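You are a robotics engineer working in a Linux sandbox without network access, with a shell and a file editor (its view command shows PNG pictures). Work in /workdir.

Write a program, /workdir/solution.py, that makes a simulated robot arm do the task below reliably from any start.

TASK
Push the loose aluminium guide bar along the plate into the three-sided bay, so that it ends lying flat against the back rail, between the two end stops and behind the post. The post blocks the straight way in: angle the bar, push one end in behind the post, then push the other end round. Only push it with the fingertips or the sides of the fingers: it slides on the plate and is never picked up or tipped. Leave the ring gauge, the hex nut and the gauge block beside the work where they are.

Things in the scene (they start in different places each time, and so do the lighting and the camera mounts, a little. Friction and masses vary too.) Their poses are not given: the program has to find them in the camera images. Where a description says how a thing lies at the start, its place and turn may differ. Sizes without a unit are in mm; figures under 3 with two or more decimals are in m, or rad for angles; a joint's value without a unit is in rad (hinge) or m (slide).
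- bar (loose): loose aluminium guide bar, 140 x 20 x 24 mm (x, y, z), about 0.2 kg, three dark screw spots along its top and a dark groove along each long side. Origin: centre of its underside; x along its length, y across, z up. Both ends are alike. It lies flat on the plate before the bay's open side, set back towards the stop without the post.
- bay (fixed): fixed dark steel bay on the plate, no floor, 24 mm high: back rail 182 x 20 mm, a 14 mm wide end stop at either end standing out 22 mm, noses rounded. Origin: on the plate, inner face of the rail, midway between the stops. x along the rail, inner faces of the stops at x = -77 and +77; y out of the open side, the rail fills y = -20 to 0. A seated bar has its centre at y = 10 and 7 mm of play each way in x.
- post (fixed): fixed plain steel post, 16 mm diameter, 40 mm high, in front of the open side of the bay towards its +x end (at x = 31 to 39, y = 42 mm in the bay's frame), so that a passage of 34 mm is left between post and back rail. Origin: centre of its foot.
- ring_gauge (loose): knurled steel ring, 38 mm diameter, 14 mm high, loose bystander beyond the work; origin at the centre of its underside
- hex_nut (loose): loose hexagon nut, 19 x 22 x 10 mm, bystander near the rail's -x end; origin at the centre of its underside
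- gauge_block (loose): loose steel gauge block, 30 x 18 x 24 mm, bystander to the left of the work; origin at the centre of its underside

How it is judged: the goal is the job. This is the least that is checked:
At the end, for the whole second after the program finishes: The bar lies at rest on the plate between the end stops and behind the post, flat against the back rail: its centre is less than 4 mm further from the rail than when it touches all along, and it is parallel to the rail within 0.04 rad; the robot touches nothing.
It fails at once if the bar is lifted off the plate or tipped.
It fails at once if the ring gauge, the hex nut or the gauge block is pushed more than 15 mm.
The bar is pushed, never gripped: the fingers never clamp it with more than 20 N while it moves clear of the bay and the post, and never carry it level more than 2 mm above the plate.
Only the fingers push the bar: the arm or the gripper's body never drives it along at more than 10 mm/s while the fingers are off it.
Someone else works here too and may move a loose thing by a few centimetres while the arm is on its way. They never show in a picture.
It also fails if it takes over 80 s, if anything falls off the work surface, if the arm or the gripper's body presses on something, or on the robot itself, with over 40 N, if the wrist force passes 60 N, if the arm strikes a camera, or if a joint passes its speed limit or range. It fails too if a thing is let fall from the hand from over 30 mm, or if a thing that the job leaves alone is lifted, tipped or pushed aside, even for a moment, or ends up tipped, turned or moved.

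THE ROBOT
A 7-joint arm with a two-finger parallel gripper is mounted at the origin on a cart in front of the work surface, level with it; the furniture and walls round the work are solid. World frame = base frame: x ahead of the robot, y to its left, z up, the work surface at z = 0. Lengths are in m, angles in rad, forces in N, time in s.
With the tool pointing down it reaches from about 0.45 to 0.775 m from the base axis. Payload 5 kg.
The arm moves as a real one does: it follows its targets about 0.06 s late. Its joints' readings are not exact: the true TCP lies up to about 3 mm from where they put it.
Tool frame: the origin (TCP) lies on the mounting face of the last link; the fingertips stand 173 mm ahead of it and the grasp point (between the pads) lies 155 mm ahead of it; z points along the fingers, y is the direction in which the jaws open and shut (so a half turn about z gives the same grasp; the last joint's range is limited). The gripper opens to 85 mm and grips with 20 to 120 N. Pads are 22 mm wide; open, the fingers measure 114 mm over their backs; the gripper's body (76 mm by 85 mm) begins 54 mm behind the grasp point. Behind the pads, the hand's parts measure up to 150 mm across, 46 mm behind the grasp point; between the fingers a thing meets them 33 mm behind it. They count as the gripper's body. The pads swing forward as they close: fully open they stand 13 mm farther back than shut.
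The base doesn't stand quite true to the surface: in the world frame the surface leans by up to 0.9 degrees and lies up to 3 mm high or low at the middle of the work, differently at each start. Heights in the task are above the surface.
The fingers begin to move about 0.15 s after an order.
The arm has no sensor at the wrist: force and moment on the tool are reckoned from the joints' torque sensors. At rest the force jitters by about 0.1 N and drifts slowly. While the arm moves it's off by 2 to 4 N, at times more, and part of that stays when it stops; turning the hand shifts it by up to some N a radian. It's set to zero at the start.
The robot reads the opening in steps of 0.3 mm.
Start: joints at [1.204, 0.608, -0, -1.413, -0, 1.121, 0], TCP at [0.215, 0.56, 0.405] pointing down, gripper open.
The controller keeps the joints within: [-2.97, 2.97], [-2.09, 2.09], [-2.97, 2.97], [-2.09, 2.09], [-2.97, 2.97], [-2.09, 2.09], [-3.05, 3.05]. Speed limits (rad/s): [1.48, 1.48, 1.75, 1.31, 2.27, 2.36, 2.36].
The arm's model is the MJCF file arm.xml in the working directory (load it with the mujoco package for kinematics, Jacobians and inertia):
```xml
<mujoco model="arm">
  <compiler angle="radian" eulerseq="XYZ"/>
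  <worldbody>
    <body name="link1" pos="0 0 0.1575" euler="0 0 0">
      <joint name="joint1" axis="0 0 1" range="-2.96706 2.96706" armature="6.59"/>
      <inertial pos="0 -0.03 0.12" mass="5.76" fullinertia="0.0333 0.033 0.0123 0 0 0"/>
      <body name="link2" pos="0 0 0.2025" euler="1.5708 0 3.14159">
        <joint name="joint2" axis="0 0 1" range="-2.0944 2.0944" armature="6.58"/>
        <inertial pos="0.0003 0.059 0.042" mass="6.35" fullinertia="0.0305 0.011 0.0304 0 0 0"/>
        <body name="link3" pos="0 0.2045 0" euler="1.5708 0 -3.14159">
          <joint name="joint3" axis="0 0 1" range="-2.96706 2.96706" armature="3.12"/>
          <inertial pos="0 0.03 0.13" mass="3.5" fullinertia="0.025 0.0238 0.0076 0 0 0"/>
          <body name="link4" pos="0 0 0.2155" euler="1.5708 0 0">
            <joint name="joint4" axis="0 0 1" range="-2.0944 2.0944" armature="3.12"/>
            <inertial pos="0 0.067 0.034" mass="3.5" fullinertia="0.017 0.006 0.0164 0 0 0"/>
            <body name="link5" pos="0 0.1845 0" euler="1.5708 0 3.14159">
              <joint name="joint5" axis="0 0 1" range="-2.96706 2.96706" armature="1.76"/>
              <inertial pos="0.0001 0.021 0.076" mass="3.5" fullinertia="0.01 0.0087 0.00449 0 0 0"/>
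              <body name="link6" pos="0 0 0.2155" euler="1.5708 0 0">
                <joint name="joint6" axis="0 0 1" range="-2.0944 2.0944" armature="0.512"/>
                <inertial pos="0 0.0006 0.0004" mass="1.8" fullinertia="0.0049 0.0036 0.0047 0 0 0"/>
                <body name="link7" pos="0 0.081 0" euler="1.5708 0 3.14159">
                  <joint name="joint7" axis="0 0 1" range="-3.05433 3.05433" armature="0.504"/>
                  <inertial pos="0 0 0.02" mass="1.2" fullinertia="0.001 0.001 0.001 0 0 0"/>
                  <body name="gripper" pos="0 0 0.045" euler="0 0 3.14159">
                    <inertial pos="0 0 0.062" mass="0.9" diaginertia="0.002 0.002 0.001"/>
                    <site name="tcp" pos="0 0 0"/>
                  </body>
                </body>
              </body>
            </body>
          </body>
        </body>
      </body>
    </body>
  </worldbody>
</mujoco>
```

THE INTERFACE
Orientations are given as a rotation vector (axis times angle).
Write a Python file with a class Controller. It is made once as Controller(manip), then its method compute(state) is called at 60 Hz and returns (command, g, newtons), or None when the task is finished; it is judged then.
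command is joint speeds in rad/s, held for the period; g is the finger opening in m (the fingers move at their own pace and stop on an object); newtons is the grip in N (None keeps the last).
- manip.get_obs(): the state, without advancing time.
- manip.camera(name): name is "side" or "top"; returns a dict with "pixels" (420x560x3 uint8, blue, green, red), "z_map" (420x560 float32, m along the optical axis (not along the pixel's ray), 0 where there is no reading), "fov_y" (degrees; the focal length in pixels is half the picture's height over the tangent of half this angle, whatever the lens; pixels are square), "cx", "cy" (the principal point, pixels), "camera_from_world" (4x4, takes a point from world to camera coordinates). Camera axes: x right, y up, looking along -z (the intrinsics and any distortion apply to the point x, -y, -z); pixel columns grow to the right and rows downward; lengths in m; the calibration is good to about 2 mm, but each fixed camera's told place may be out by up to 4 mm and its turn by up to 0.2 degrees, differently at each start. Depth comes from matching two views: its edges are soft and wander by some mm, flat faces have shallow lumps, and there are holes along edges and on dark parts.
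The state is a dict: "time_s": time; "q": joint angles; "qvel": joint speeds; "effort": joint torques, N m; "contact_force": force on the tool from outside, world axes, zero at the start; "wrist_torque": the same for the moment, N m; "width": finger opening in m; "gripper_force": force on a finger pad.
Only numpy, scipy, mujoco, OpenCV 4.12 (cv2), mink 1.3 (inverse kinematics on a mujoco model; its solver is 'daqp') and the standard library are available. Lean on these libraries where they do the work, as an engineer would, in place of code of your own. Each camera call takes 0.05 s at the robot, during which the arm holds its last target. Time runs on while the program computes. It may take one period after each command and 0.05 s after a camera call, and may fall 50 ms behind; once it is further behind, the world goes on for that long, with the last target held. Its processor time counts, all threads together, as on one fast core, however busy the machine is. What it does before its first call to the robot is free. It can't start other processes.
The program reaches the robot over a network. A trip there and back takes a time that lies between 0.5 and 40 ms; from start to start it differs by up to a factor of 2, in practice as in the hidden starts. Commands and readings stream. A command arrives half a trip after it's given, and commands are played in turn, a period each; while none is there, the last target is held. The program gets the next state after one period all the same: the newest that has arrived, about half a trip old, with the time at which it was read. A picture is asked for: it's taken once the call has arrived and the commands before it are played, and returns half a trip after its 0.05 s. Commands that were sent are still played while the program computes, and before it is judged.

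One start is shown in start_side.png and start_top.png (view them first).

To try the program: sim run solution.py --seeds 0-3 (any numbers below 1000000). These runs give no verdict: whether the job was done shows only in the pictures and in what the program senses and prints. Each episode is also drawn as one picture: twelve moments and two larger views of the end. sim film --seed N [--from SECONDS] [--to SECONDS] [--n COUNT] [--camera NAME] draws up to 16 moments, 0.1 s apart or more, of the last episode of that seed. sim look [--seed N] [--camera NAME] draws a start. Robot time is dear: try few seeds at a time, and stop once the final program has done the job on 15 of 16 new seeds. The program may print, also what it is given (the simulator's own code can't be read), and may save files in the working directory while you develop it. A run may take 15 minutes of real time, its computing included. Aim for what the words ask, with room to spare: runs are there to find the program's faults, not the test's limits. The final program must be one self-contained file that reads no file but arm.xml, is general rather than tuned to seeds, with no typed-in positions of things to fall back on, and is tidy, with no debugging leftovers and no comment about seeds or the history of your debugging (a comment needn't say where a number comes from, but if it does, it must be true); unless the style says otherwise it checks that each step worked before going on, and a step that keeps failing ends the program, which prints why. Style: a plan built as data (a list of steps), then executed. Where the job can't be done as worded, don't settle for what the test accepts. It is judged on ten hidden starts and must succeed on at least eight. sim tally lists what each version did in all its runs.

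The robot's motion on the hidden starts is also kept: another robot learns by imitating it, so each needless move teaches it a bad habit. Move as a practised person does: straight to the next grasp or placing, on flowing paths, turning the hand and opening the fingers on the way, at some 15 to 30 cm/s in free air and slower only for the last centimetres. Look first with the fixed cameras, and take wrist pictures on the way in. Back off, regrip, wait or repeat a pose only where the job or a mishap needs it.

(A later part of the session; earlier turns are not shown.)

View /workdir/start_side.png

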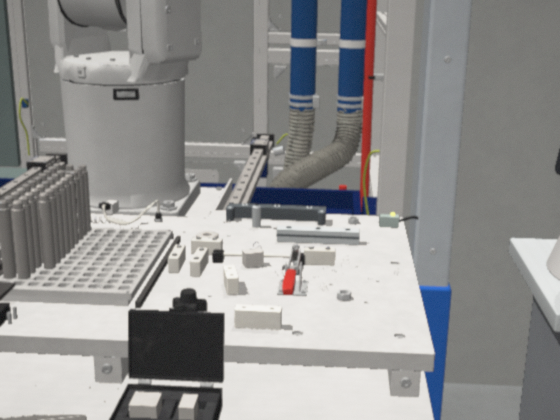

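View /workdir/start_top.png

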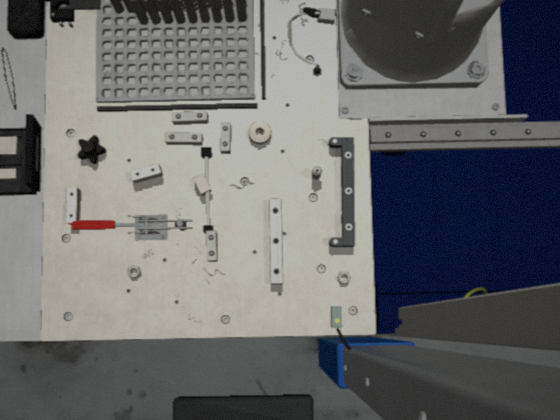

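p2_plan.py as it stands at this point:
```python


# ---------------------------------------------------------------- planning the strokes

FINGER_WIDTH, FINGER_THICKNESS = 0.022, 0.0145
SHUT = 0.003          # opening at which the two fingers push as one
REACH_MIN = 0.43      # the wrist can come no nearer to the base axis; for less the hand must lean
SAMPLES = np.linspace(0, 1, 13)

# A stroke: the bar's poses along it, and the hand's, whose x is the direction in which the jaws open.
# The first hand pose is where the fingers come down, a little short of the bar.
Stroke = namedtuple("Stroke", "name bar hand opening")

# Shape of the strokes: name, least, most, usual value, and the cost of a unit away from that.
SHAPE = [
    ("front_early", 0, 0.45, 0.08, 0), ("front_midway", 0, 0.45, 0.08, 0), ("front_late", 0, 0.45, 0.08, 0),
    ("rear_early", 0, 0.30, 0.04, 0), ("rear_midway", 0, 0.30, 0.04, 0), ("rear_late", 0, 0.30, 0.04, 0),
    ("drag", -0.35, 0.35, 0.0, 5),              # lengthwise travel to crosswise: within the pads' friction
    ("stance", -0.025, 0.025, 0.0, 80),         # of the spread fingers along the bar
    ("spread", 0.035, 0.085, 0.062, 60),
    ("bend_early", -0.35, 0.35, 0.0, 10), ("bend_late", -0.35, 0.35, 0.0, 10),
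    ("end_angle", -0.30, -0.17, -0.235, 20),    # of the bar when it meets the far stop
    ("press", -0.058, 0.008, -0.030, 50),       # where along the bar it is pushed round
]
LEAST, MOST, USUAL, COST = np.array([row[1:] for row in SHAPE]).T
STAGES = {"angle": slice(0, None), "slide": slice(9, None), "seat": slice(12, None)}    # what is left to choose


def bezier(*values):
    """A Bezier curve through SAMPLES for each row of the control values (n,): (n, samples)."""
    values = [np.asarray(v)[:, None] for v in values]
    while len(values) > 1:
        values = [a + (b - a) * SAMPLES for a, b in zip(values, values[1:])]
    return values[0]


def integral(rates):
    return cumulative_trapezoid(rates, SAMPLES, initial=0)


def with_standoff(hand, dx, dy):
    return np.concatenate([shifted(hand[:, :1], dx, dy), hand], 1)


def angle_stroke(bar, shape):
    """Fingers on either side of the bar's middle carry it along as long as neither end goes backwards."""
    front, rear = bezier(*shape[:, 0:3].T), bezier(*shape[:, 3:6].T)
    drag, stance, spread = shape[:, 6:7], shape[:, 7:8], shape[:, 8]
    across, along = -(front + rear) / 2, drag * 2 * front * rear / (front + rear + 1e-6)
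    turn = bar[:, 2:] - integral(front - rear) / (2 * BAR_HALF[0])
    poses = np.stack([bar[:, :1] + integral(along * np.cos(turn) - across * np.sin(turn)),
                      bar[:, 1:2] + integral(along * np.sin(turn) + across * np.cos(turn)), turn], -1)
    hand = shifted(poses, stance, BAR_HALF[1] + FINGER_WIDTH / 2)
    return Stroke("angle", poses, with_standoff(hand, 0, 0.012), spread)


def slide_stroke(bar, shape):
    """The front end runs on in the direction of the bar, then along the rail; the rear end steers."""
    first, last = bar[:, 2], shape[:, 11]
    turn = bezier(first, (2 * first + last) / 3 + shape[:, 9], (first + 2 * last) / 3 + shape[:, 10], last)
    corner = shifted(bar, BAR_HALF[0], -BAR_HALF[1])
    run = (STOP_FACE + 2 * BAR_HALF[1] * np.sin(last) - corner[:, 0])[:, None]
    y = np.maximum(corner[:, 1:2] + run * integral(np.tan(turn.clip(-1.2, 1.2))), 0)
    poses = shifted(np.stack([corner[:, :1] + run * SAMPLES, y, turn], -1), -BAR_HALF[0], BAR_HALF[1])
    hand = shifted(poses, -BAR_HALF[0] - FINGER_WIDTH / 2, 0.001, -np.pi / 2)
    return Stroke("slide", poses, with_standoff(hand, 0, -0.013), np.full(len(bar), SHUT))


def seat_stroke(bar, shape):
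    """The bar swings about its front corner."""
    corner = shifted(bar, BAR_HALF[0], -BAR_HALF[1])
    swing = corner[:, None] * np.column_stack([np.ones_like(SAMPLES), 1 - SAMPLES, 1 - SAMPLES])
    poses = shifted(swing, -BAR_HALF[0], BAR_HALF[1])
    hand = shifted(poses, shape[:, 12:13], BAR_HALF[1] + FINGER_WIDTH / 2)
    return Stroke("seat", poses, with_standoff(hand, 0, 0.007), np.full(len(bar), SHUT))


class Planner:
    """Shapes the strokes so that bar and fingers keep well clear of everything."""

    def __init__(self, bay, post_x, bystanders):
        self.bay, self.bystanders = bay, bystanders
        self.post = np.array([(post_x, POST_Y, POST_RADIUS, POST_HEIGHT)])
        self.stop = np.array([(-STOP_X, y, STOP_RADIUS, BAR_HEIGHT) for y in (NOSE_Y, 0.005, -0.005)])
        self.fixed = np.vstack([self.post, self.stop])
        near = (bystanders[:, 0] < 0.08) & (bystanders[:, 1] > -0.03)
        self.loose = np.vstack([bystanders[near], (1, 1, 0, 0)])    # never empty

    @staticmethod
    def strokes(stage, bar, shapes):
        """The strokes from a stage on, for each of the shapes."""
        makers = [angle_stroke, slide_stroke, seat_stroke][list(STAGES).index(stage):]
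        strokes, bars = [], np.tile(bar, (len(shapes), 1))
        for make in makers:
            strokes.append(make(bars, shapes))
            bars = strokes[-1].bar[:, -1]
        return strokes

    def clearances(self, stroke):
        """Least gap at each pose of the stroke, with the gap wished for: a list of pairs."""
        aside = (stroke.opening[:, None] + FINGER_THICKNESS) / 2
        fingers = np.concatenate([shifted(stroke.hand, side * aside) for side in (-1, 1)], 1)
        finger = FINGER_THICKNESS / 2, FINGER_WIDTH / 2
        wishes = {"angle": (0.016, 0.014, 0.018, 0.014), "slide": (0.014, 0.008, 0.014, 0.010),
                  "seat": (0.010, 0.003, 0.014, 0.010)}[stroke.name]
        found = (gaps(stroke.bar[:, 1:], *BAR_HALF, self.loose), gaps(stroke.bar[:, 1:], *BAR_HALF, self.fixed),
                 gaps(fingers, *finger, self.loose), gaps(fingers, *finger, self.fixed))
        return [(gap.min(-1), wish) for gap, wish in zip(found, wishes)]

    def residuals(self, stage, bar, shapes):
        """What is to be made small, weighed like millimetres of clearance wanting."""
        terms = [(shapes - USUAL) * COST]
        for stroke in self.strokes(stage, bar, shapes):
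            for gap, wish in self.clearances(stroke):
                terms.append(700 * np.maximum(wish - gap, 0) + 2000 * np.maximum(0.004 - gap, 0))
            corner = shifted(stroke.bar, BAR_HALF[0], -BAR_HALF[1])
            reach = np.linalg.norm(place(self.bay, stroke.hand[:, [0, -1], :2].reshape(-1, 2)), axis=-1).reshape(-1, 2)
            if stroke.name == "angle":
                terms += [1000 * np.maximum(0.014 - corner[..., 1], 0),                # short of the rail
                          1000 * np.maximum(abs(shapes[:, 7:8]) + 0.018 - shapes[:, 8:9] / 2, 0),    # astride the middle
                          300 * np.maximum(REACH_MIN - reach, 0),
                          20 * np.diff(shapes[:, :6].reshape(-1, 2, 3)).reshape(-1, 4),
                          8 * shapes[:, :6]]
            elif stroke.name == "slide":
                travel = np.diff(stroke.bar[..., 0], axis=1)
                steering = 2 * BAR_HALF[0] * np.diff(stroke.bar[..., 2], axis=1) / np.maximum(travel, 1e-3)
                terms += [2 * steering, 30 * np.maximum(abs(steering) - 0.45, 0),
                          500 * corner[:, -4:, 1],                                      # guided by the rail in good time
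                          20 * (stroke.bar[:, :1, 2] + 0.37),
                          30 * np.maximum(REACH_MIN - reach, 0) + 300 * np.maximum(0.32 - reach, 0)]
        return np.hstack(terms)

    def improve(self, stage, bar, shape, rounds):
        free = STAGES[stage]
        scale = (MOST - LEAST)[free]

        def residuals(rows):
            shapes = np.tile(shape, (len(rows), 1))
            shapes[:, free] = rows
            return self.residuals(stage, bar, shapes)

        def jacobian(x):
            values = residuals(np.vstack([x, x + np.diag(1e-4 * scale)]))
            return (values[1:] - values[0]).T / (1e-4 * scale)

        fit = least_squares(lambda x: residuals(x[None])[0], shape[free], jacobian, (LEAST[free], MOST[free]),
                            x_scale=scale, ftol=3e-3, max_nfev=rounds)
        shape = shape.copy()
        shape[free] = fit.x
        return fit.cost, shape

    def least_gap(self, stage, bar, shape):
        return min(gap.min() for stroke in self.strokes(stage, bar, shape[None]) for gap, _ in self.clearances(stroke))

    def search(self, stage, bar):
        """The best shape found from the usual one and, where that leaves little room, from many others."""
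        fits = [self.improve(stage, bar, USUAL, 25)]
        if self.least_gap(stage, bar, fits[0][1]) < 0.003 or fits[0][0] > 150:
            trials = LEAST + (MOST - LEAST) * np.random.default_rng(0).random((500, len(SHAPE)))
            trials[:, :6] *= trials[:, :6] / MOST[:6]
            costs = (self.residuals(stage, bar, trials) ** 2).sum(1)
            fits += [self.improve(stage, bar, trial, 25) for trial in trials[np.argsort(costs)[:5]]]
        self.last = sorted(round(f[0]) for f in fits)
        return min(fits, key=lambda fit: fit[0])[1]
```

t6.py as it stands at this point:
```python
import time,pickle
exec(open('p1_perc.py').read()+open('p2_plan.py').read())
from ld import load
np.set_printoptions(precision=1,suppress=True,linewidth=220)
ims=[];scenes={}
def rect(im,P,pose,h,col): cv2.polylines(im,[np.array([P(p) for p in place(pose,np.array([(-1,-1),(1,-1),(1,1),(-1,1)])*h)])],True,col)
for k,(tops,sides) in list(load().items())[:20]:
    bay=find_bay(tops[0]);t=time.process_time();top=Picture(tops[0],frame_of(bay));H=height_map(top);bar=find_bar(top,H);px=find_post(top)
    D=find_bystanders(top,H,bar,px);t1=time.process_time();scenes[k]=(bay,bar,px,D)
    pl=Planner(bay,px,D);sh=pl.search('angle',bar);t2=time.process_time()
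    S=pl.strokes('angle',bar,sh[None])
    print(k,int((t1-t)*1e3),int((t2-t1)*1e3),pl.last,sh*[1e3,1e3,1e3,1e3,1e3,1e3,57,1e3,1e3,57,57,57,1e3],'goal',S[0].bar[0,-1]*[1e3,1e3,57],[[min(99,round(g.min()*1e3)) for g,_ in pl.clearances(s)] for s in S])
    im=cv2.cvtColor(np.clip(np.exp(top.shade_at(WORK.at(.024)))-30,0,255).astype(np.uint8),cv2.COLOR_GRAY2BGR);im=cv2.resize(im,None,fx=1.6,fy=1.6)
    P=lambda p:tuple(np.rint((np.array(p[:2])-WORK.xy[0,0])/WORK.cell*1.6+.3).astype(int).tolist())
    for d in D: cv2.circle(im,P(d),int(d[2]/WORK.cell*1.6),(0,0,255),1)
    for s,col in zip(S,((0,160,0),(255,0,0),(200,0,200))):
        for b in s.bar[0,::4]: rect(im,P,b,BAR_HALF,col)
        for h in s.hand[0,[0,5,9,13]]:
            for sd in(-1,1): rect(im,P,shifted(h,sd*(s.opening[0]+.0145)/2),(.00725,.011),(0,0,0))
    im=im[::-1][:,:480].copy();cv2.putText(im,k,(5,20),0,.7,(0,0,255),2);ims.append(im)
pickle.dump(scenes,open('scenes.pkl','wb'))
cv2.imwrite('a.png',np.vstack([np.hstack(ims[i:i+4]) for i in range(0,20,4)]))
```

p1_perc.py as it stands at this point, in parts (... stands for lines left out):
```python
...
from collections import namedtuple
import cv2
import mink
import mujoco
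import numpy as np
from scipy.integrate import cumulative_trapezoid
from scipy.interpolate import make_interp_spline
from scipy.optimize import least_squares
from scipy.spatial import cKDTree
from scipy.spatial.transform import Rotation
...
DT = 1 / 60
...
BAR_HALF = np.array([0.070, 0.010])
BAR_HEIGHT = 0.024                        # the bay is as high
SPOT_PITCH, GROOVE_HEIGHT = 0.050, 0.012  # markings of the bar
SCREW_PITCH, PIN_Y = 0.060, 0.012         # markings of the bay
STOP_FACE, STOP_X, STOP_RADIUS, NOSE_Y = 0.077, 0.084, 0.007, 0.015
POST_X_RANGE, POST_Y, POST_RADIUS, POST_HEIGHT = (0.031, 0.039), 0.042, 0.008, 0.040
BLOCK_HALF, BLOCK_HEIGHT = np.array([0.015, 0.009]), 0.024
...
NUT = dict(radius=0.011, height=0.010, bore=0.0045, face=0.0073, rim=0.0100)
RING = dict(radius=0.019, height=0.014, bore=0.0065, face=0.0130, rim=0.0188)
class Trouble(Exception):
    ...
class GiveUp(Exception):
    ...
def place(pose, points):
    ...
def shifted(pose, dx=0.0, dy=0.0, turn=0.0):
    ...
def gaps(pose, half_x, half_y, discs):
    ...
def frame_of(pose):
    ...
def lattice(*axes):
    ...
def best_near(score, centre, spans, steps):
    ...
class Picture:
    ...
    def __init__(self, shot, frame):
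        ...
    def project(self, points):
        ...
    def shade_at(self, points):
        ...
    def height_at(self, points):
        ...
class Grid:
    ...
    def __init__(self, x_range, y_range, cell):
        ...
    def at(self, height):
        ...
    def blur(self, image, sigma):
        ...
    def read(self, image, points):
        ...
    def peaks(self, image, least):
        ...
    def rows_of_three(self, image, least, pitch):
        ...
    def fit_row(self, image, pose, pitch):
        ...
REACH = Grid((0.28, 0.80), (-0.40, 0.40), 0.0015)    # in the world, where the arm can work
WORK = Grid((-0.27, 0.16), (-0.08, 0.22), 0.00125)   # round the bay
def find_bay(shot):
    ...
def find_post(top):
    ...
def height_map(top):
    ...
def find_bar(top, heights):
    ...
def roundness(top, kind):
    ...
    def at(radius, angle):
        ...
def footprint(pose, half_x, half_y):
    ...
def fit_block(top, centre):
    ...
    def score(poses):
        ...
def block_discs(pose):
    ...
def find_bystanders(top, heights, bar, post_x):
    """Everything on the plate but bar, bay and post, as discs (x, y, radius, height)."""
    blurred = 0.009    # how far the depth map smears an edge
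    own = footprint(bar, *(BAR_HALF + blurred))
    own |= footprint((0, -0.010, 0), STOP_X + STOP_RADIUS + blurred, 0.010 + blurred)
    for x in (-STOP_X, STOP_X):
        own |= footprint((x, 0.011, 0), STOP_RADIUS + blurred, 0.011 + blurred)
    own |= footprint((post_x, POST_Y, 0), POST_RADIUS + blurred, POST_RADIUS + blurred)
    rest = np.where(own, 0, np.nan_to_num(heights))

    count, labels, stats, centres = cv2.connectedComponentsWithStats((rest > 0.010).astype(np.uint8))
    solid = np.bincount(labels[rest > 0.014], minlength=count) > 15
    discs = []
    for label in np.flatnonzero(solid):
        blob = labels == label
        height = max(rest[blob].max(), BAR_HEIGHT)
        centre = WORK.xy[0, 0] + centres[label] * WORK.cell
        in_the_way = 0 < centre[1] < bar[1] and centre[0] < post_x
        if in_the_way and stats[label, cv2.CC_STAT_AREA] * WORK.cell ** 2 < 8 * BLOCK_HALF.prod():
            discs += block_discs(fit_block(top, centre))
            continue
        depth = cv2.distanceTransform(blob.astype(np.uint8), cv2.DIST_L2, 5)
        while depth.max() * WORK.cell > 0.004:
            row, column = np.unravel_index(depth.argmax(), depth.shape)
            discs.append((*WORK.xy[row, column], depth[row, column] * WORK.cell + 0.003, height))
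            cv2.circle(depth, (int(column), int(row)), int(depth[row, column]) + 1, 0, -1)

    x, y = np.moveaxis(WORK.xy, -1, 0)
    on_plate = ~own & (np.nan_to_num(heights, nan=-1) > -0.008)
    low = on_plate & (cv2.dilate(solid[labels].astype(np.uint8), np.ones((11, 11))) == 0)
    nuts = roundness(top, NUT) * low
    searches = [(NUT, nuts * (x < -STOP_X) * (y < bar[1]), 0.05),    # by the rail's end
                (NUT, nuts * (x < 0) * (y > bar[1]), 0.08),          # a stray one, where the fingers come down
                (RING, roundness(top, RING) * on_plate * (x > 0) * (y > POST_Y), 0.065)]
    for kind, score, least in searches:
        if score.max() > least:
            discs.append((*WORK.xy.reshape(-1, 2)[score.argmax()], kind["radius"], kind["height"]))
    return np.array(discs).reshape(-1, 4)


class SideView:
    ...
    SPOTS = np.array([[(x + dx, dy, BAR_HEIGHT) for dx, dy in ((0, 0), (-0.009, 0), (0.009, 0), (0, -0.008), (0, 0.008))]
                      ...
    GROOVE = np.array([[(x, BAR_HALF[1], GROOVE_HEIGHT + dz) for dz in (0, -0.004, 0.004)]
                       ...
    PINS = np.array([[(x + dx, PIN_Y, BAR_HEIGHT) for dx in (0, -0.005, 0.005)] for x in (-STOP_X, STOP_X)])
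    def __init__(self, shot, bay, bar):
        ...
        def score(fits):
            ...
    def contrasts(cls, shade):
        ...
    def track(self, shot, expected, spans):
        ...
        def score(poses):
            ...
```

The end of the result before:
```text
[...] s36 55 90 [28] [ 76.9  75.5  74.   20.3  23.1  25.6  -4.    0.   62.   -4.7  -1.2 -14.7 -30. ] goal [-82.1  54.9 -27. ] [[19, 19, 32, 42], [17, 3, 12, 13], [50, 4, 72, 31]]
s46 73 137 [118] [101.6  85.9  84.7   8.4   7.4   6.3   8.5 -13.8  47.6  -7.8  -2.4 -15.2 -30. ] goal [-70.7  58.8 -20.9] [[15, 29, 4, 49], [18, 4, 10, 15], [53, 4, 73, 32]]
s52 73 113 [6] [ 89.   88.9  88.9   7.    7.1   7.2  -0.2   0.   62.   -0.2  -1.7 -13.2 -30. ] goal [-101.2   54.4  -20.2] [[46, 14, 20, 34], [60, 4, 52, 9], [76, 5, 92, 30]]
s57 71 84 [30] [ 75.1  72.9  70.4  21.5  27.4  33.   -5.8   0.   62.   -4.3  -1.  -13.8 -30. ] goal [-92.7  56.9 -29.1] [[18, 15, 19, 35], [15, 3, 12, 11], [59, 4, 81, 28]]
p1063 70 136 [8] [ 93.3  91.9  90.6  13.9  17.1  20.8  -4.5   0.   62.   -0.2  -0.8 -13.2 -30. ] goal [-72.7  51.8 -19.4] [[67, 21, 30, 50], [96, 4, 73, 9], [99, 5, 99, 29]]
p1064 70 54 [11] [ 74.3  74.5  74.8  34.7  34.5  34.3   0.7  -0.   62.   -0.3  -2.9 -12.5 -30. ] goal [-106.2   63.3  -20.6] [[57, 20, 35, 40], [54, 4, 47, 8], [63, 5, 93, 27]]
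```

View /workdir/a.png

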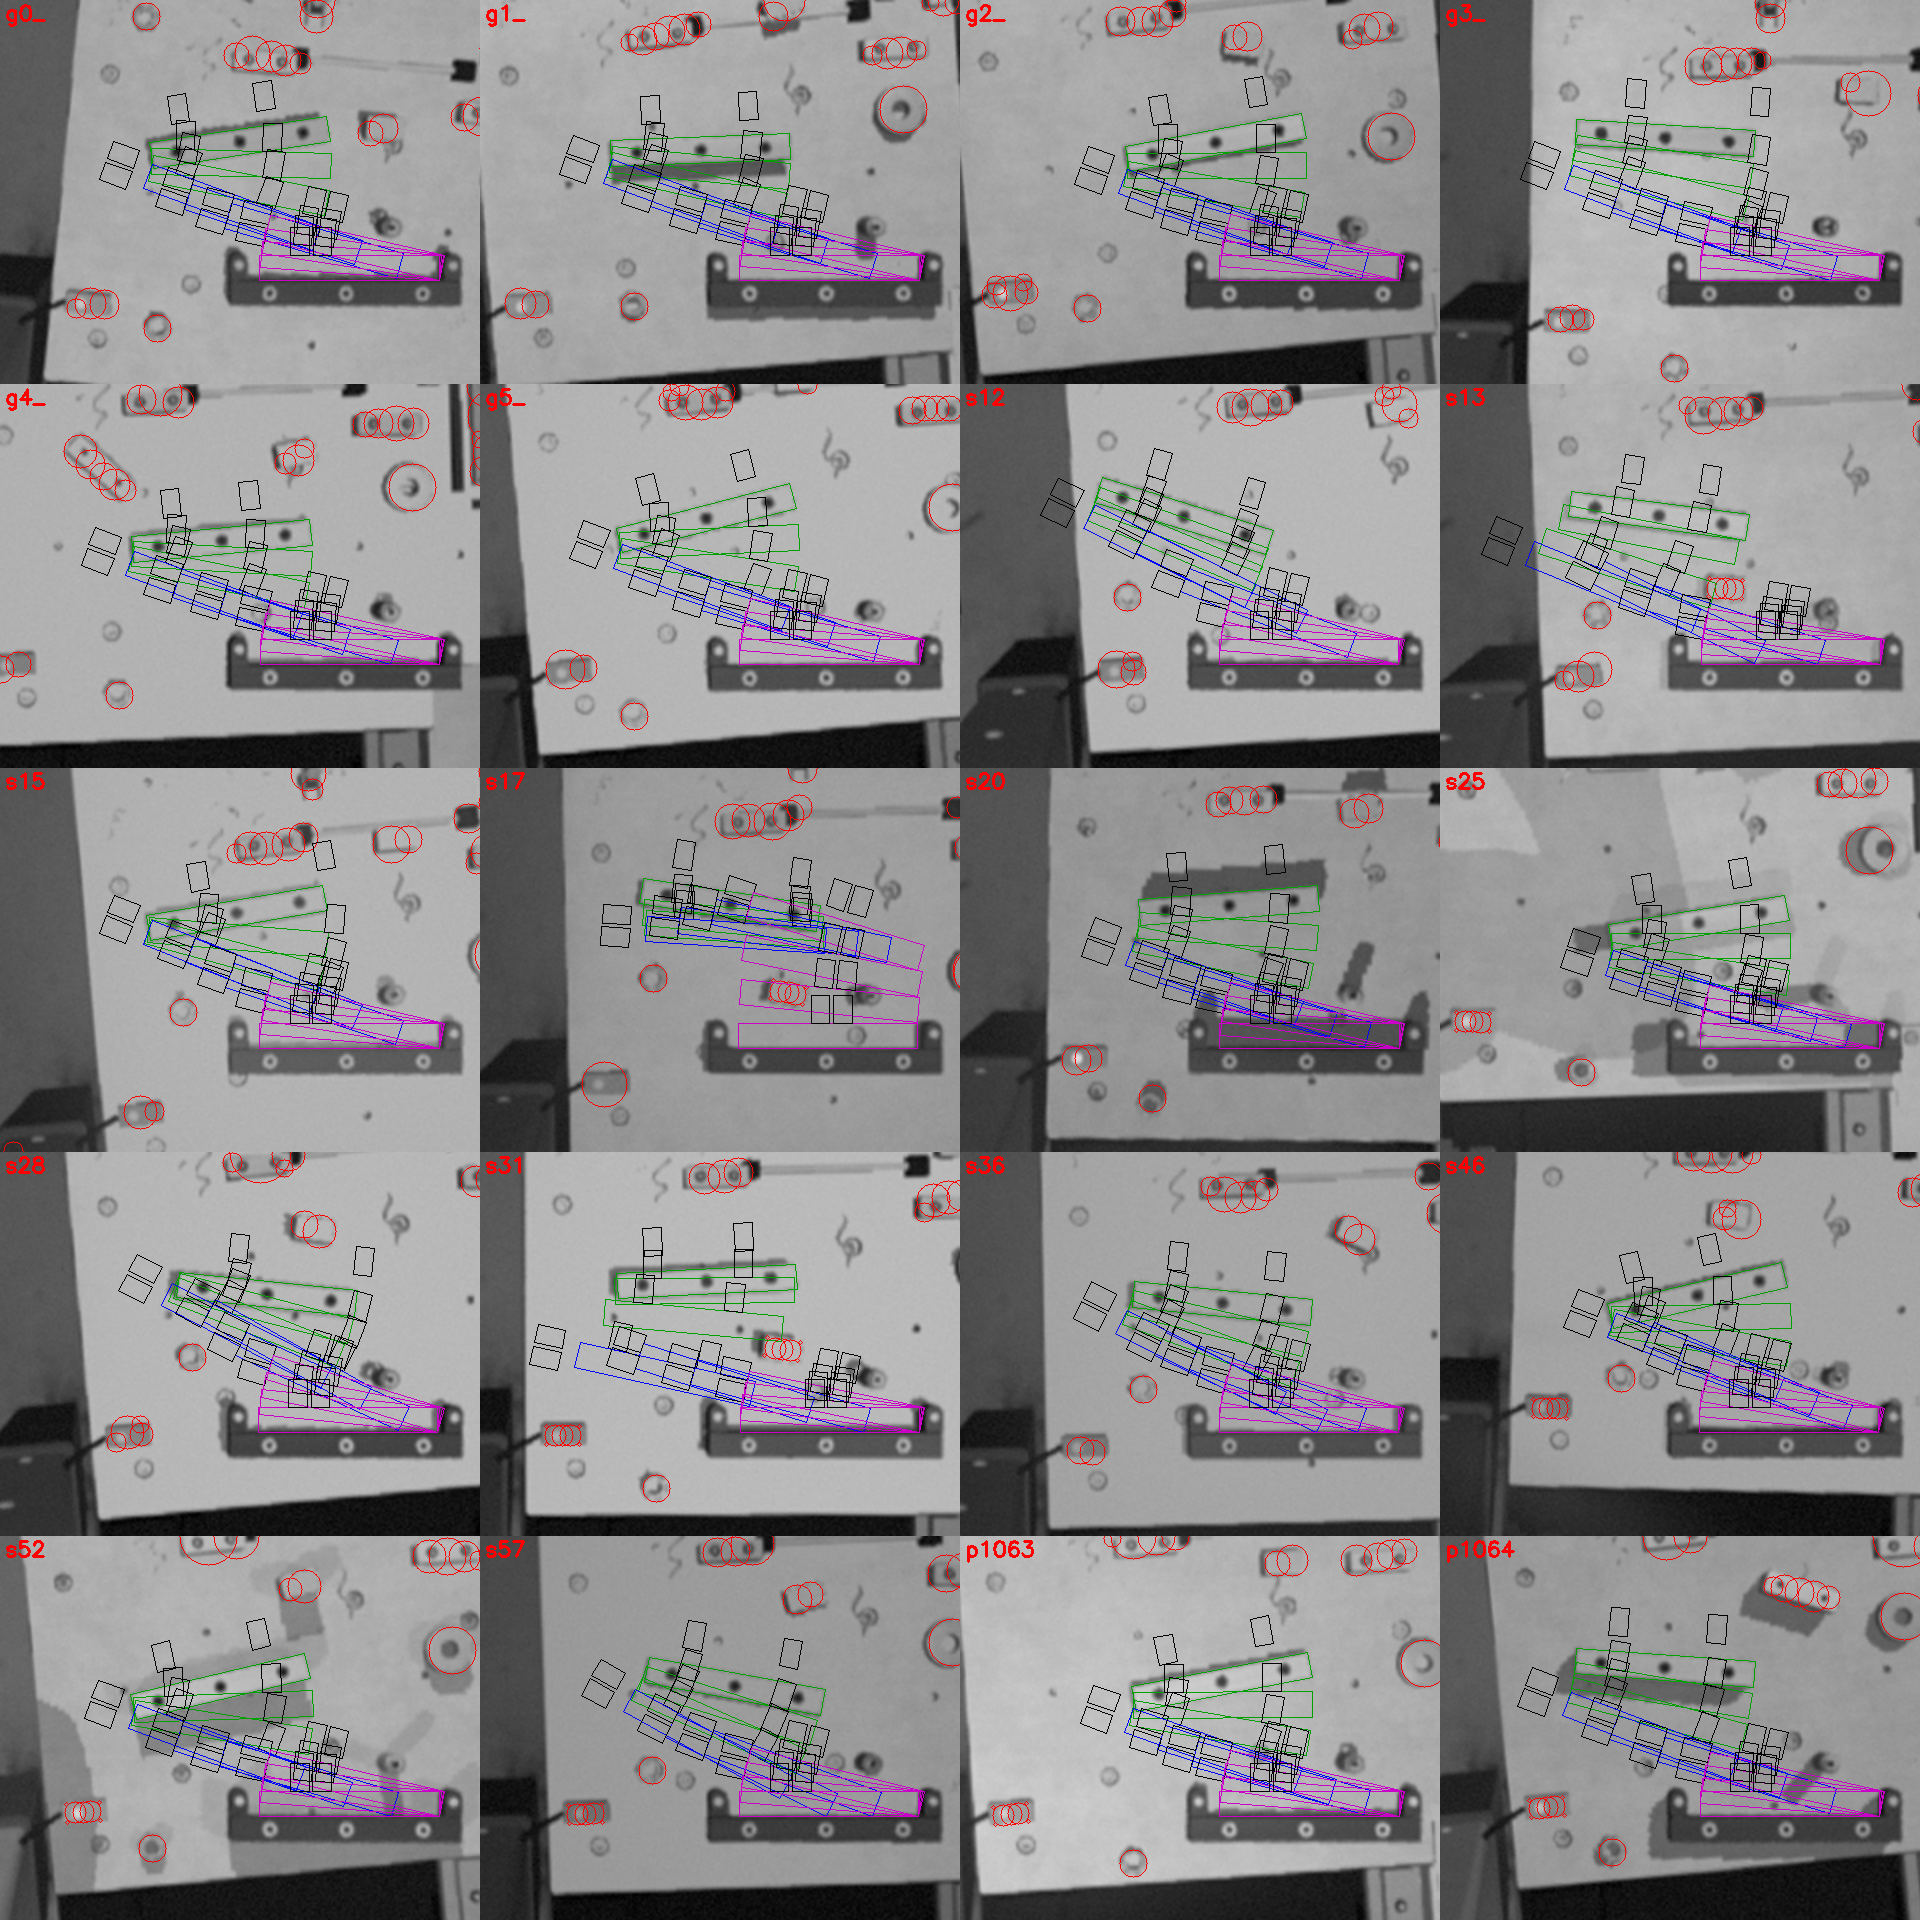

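```bash
cd /workdir; cat > p2_plan.py <<'E'


# ---------------------------------------------------------------- planning the strokes

FINGER_WIDTH, FINGER_THICKNESS = 0.022, 0.0145
SHUT = 0.003          # opening at which the two fingers push as one
REACH_MIN = 0.43      # the wrist comes no nearer to the base axis; for less the hand leans
SAMPLES = np.linspace(0, 1, 13)

# The poses of bar and hand along a stroke, and the opening of the fingers, which lie along the hand's x.
# The hand's first pose is where the fingers come down, a little short of the bar.
Stroke = namedtuple("Stroke", "name bar hand opening")

# What shapes the strokes: least, most and usual value, and the cost of a unit away from the usual.
SHAPE = dict(
    back=(0.005, 0.070, 0.030, 0),             # length of the back stroke
    front0=(0, 0.45, 0.08, 0), front1=(0, 0.45, 0.08, 0), front2=(0, 0.45, 0.08, 0),    # pace of each end
    rear0=(0, 0.30, 0.03, 0), rear1=(0, 0.30, 0.03, 0), rear2=(0, 0.30, 0.03, 0),
    drag=(-0.35, 0.35, 0.0, 5),                # lengthwise to crosswise travel, within the pads' friction
    front_pad=(0.015, 0.050, 0.031, 80),       # where along the bar the spread pads' faces are
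    rear_pad=(-0.050, -0.015, -0.031, 80),
    standoff=(0.002, 0.013, 0.012, 700),
    bend1=(-0.35, 0.35, 0.0, 10), bend2=(-0.35, 0.35, 0.0, 10),    # of the slide
    end_angle=(-0.30, -0.17, -0.235, 20),      # of the bar when it meets the far stop
    press=(-0.058, 0.008, -0.030, 50),         # where along the bar it is pushed round
)
Shape = namedtuple("Shape", SHAPE)
LEAST, MOST, USUAL, COST = np.array(list(SHAPE.values())).T


def bezier(*values):
    """Bezier curves (n, samples) from control values (n, 1)."""
    while len(values) > 1:
        values = [a + (b - a) * SAMPLES for a, b in zip(values, values[1:])]
    return values[0]


def integral(rates):
    return cumulative_trapezoid(rates, SAMPLES, initial=0)


def front_corner(bar):
    return shifted(bar, BAR_HALF[0], -BAR_HALF[1])


def make_stroke(name, bar, hand, standoff, opening):
    """The fingers push with their sides, towards the hand's -y for a positive standoff."""
    hand = np.concatenate([shifted(hand[:, :1], 0, standoff), hand], 1)
    return Stroke(name, bar, hand, np.broadcast_to(opening, (len(bar), 1)))


def back_stroke(bar, shape):
    """Straight back along its length, to make room where something stands in the way."""
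    poses = shifted(bar, -shape.back * SAMPLES)
    return make_stroke("back", poses, shifted(poses, BAR_HALF[0] + FINGER_WIDTH / 2, 0, -np.pi / 2), 0.011, SHUT)


def angle_stroke(bar, shape):
    """Fingers on either side of the bar's middle carry it along as long as neither end goes backwards."""
    front, rear = bezier(shape.front0, shape.front1, shape.front2), bezier(shape.rear0, shape.rear1, shape.rear2)
    across, along = -(front + rear) / 2, shape.drag * 2 * front * rear / (front + rear + 1e-6)
    turn = bar[..., 2] - integral(front - rear) / (2 * BAR_HALF[0])
    poses = np.stack([bar[..., 0] + integral(along * np.cos(turn) - across * np.sin(turn)),
                      bar[..., 1] + integral(along * np.sin(turn) + across * np.cos(turn)), turn], -1)
    hand = shifted(poses, (shape.front_pad + shape.rear_pad) / 2, BAR_HALF[1] + FINGER_WIDTH / 2)
    return make_stroke("angle", poses, hand, shape.standoff, np.minimum(shape.front_pad - shape.rear_pad, 0.085))


def slide_stroke(bar, shape):
    """The front end runs on in the direction of the bar, then along the rail; the rear end steers."""
    first, last = bar[..., 2], shape.end_angle
    turn = bezier(first, (2 * first + last) / 3 + shape.bend1, (first + 2 * last) / 3 + shape.bend2, last)
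    x, y, _ = np.moveaxis(front_corner(bar), -1, 0)
    run = np.maximum(STOP_FACE + 2 * BAR_HALF[1] * np.sin(last) - x, 0.002)
    y = np.maximum(y + run * integral(np.tan(turn.clip(-1.2, 1.2))), 0)
    poses = shifted(np.stack([x + run * SAMPLES, y, turn], -1), -BAR_HALF[0], BAR_HALF[1])
    return make_stroke("slide", poses, shifted(poses, -BAR_HALF[0] - FINGER_WIDTH / 2, 0.001, -np.pi / 2), -0.011, SHUT)


def seat_stroke(bar, shape):
    """The bar swings about its front corner."""
    swing = front_corner(bar) * np.column_stack([np.ones_like(SAMPLES), 1 - SAMPLES, 1 - SAMPLES])
    poses = shifted(swing, -BAR_HALF[0], BAR_HALF[1])
    return make_stroke("seat", poses, shifted(poses, shape.press, BAR_HALF[1] + FINGER_WIDTH / 2), 0.007, SHUT)


# For each stroke: its model; the first entry of SHAPE that belongs to it; the gaps wished for between
# bar and bystanders, bar and bay, fingers and bystanders, fingers and bay; the fingertips' height;
# the speed; and, where it ends against the bay, how far before and past that place it feels its way.
Kind = namedtuple("Kind", "model first_shape wishes tip_height speed feel")
KINDS = dict(
    back=Kind(back_stroke, "back", (0.012, 0.012, 0.012, 0.012), 0.011, 0.08, None),
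    angle=Kind(angle_stroke, "front0", (0.016, 0.014, 0.014, 0.014), 0.011, 0.09, None),
    slide=Kind(slide_stroke, "bend1", (0.014, 0.008, 0.012, 0.010), 0.013, 0.11, 0.009),
    seat=Kind(seat_stroke, "press", (0.010, 0.003, 0.012, 0.010), 0.011, 0.07, 0.006),
)
ORDER = list(KINDS)


class Planner:
    """Shapes the strokes so that bar and fingers keep well clear of everything."""

    def __init__(self, bay, post_x, bystanders):
        self.bay = bay
        stop = [(-STOP_X, y, STOP_RADIUS, BAR_HEIGHT) for y in (NOSE_Y, 0.005, -0.005)]
        self.fixed = np.array([(post_x, POST_Y, POST_RADIUS, POST_HEIGHT)] + stop)
        near = (bystanders[:, 0] < 0.10) & (bystanders[:, 1] > -0.03)
        self.loose = np.vstack([bystanders[near], (1, 1, 0, 0)])    # a far-off disc keeps it from being empty

    @staticmethod
    def strokes(stage, bar, shapes):
        """The strokes from a stage on, for each row of the shapes."""
        shape, bars = Shape(*shapes.T[..., None]), np.tile(bar, (len(shapes), 1, 1))
        strokes = []
        for name in ORDER[ORDER.index(stage):]:
            strokes.append(KINDS[name].model(bars, shape))
            bars = strokes[-1].bar[:, -1:]
        return strokes

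    def clearances(self, stroke):
        """The gaps along a stroke, in the order of its wishes."""
        aside = (stroke.opening + FINGER_THICKNESS) / 2
        fingers = np.concatenate([shifted(stroke.hand, side * aside) for side in (-1, 1)], -2)
        finger = FINGER_THICKNESS / 2, FINGER_WIDTH / 2
        below_tips = self.loose[:, 3] < KINDS[stroke.name].tip_height - 0.002
        return [gap.min(-1) for gap in (
            gaps(stroke.bar[..., 1:, :], *BAR_HALF, self.loose), gaps(stroke.bar[..., 1:, :], *BAR_HALF, self.fixed),
            gaps(fingers, *finger, self.loose) + 0.007 * below_tips, gaps(fingers, *finger, self.fixed))]

    def least_gap(self, strokes):
        return min(gap.min() for stroke in strokes for gap in self.clearances(stroke))

    def residuals(self, stage, bar, shapes):
        """What is to be made small, weighed like millimetres of clearance wanting."""
        shape = Shape(*shapes.T[..., None])
        terms = [(shapes - USUAL) * COST]
        for stroke in self.strokes(stage, bar, shapes):
            for gap, wish in zip(self.clearances(stroke), KINDS[stroke.name].wishes):
                terms.append(700 * np.maximum(wish - gap, 0) + 2000 * np.maximum(0.004 - gap, 0))
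            off_rail = front_corner(stroke.bar)[..., 1]
            reach = np.linalg.norm(place(self.bay, stroke.hand[:, [0, -1], :2].reshape(-1, 2)), axis=-1).reshape(-1, 2)
            if stroke.name == "back":
                terms.append(30 * shape.back)
            elif stroke.name == "angle":
                paces = np.stack([(shape.front0, shape.front1, shape.front2), (shape.rear0, shape.rear1, shape.rear2)])
                terms += [*8 * paces.reshape(6, -1, 1), *20 * np.diff(paces, axis=1).reshape(4, -1, 1),    # short and even
                          1000 * np.maximum(0.014 - off_rail, 0),
                          2000 * np.maximum(0.004 - shape.standoff, 0),
                          300 * np.maximum(REACH_MIN - reach, 0)]                # upright, so both tips are low
            elif stroke.name == "slide":
                travel = np.maximum(np.diff(stroke.bar[..., 0]), 0.001)
                steering = 2 * BAR_HALF[0] * np.diff(stroke.bar[..., 2]) / travel
                terms += [2 * steering, 30 * np.maximum(abs(steering) - 0.45, 0),
                          500 * off_rail[:, -4:],                                # guided by the rail in good time
                          20 * (stroke.bar[:, :1, 2] + 0.37),
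                          30 * np.maximum(REACH_MIN - reach, 0) + 300 * np.maximum(0.32 - reach, 0)]
        return np.hstack(terms)

    def improve(self, stage, bar, shape):
        """The nearest good shape, and its cost."""
        free = slice(Shape._fields.index(KINDS[stage].first_shape), None)
        scale = (MOST - LEAST)[free]

        def residuals(rows):
            shapes = np.tile(USUAL, (len(rows), 1))
            shapes[:, free] = rows
            return self.residuals(stage, bar, shapes)

        def jacobian(x):
            values = residuals(np.vstack([x, x + np.diag(1e-4 * scale)]))
            return (values[1:] - values[0]).T / (1e-4 * scale)

        fit = least_squares(lambda x: residuals(x[None])[0], shape[free], jacobian, (LEAST[free], MOST[free]),
                            x_scale=scale, ftol=5e-3, max_nfev=30)
        return fit.cost, np.r_[USUAL[:free.start], fit.x]

    def search(self, stage, bar, guess):
        """Cost, shape and strokes of the best way from a stage on. Where the way nearest to the
        guess leaves little room, others are tried too."""
        fits = [self.improve(stage, bar, guess)]
        if fits[0][0] > TIGHT and stage in ("back", "angle"):
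            trials = LEAST + (MOST - LEAST) * np.random.default_rng(0).random((400, len(SHAPE)))
            costs = (self.residuals(stage, bar, trials) ** 2).sum(1)
            fits += [self.improve(stage, bar, trial) for trial in trials[np.argsort(costs)[:4]]]
        cost, shape = min(fits, key=lambda fit: fit[0])
        return cost, shape, [Stroke(s.name, s.bar[0], s.hand[0], s.opening[0, 0]) for s in self.strokes(stage, bar, shape[None])]

    def way_in(self, bar, guess, may_slide):
        """Shape and strokes of the way in from where the bar lies: as few strokes as leave room."""
        x, y, turn = front_corner(bar)
        if x - 2 * BAR_HALF[0] > 0.0015 - STOP_FACE and y < 0.012:
            return self.search("seat", bar, guess)[1:]
        if may_slide and turn < -0.1:
            cost, shape, strokes = self.search("slide", bar, guess)
            if self.least_gap(strokes) > -0.001 and front_corner(strokes[0].bar[-1])[1] < 0.003:
                return shape, strokes
        cost, shape, strokes = self.search("angle", bar, guess)
        if cost > TIGHT:
            longer = self.search("back", bar, guess)
            if longer[0] + TIGHT < cost:
                cost, shape, strokes = longer
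        self.last = cost
        if self.least_gap(strokes) < 0.001:
            raise GiveUp("no way into the bay was found that leaves the things beside it untouched")
        return shape, strokes
E
sed -i 's/^SAMPLES = np.linspace(0, 1, 13)/SAMPLES = np.linspace(0, 1, 13)\nTIGHT = 120           # cost of a way in that leaves only a few millimetres of room/' p2_plan.py
python - <<'E'
s=open('p1_perc.py').read()
s=s.replace("""        in_the_way = 0 < centre[1] < bar[1] and centre[0] < post_x
        if in_the_way and stats[label, cv2.CC_STAT_AREA] * WORK.cell ** 2 < 8 * BLOCK_HALF.prod():""","""        near = centre[1] > NOSE_Y and gaps(bar, *BAR_HALF, np.array([[*centre, 0]])).min() < 0.065
        if near and stats[label, 2:4].max() * WORK.cell < 2 * BLOCK_HALF[0] + 0.012:""")
open('p1_perc.py','w').write(s)
s=open('t6.py').read()
s=s.replace("""sh=pl.search('angle',bar);t2=time.process_time()
    S=pl.strokes('angle',bar,sh[None])""","""ok=1
    try: sh,S=pl.way_in(bar,USUAL,False)
    except GiveUp: ok=0
    t2=time.process_time()
    if not ok: _,sh,S=pl.search('back',bar,USUAL)""")
s=s.replace("pl.last,sh*[1e3,1e3,1e3,1e3,1e3,1e3,57,1e3,1e3,57,57,57,1e3]","ok,round(pl.last),(sh*[1e3,1e3,1e3,1e3,1e3,1e3,1e3,57,1e3,1e3,1e3,57,57,57,1e3]).round().astype(int)").replace("S[0].bar[0,-1]","S[-3].bar[-1]").replace("for g,_ in","for g in").replace("s.bar[0,::4]","s.bar[::4]").replace("s.hand[0,[0,5,9,13]]","s.hand[[0,7,13]]").replace("s.opening[0]","s.opening").replace("zip(S,((0,160,0),(255,0,0),(200,0,200)))","zip(S[::-1],((200,0,200),(255,0,0),(0,160,0),(0,200,200)))")
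open('t6.py','w').write(s)
E
OMP_NUM_THREADS=1 python t6.py
```

View /workdir/a.png

```text
g0_ 76 141 1 31 [ 30  87  87  87  18  17  17   0  31 -31   5   0  -2 -13 -30] goal [-88.3  56.9 -19.8] [[28, 21, 7, 43], [76, 4, 74, 9], [77, 5, 47, 28]]
g1_ 46 87 1 6 [ 30  75  74  74  17  19  21  -1  31 -31  12   0  -2 -13 -30] goal [-106.2   56.6  -20.4] [[66, 14, 31, 34], [61, 4, 61, 9], [74, 5, 69, 30]]
g2_ 44 75 1 6 [ 30  93  92  91  17  19  20  -3  31 -31  12   0  -1 -13 -30] goal [-77.   53.4 -19.5] [[47, 22, 21, 47], [69, 5, 78, 9], [70, 5, 60, 31]]
g3_ 37 91 1 34 [ 30  75  76  77  37  35  33   2  39 -31   6   0  -3 -13 -30] goal [-104.    57.3  -20.4] [[37, 16, 7, 36], [77, 4, 70, 8], [87, 5, 83, 27]]
g4_ 46 70 1 10 [ 30  75  74  74  10  11  12  -1  26 -31  12   0  -3 -13 -30] goal [-103.2   55.1  -20.3] [[28, 14, 14, 34], [45, 4, 24, 8], [93, 5, 69, 27]]
g5_ 34 419 1 7 [ 30  98  97  97  12  12  13   0  31 -31  12   0  -1 -13 -30] goal [-97.   60.3 -20.3] [[69, 21, 29, 41], [69, 4, 61, 9], [86, 5, 93, 30]]
s12 35 92 1 18 [ 30  48  50  52  49  32  13  16  31 -31  12  -7  -2 -13 -30] goal [-98.8  74.1 -24.5] [[16, 31, 36, 51], [14, 4, 11, 9], [58, 5, 85, 28]]
s13 46 1058 0 493 [ 36  74  71  67   1  12  18   9  50 -15  12  -7   2 -10 -13] goal [-147.4   82.4  -32.1] [[30, 79, 24, 47], [14, 17, 16, 35], [4, 4, 0, 1], [9, 7, 11, 10]]
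s15 37 448 1 55 [ 38  65  70  74  13   0   0  20  15 -15  10  -4  -3 -13 -30] goal [-122.3   63.3  -17.1] [[22, 73, 15, 59], [14, 18, 8, 43], [14, 4, 13, 9], [50, 5, 73, 30]]
s17 46 930 0 6744 [ 35  64  79  85   7   7   8   4  40 -31  10 -16  12 -10  -2] goal [-125.    79.9  -36.9] [[40, 58, 35, 32], [5, 10, 11, 34], [-5, 5, -8, -2], [-3, 7, 1, 0]]
s20 34 55 1 10 [ 30  92  91  90  30  31  33  -5  31 -31  12  -1   0 -13 -30] goal [-72.8  52.5 -19.9] [[57, 22, 26, 50], [68, 4, 59, 9], [91, 5, 99, 29]]
s25 33 93 1 13 [ 30  89  88  87  20  20  20  -1  31 -31  12   0  -3 -12 -30] goal [-73.5  45.2 -18. ] [[58, 15, 75, 45], [65, 4, 65, 7], [84, 5, 90, 26]]
s28 42 972 1 207 [ 30  65  64  62   9  10   9 -16  31 -31   5  -7  -1 -16 -30] goal [-76.9  74.9 -28. ] [[14, 32, 7, 58], [10, 1, 4, 16], [48, 3, 66, 26]]
s31 56 563 1 44 [ 37  79  78  78  16  17  19  -1  31 -31  12   0  -3 -12  -4] goal [-139.    69.6  -21.9] [[34, 86, 28, 62], [16, 13, 24, 41], [12, 6, 10, 5], [15, 6, 9, 6]]
s36 42 93 1 8 [ 30  65  65  65  30  29  28   0  31 -31  12  -2  -1 -13 -30] goal [-76.   55.3 -20.2] [[17, 24, 32, 49], [14, 5, 11, 9], [50, 5, 73, 31]]
s46 41 87 1 19 [ 30  92  92  92   6   5   4   0  15 -31   8  -4  -2 -13 -30] goal [-73.1  59.5 -22.2] [[16, 28, 9, 49], [15, 5, 11, 9], [53, 6, 74, 32]]
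s52 56 94 1 6 [ 30  87  87  87   5   5   5   0  31 -31  12   0  -2 -13 -30] goal [-101.    56.5  -20.1] [[51, 16, 23, 36], [62, 4, 55, 9], [76, 5, 83, 30]]
s57 44 102 1 9 [ 30  59  59  58  35  35  35   1  31 -31  12  -1  -1 -13 -30] goal [-83.4  56.9 -20.3] [[17, 22, 19, 45], [14, 4, 12, 9], [59, 5, 82, 29]]
p1063 44 55 1 8 [ 30  93  92  91  13  17  22  -4  31 -31  12   0  -1 -13 -30] goal [-72.8  51.8 -19.4] [[67, 21, 30, 50], [82, 4, 70, 9], [83, 5, 86, 29]]
p1064 33 36 1 11 [ 30  75  75  75  35  35  34   1  31 -31  12   0  -3 -13 -30] goal [-106.5   62.9  -20.9] [[57, 20, 35, 40], [55, 4, 47, 8], [63, 5, 93, 27]]
```

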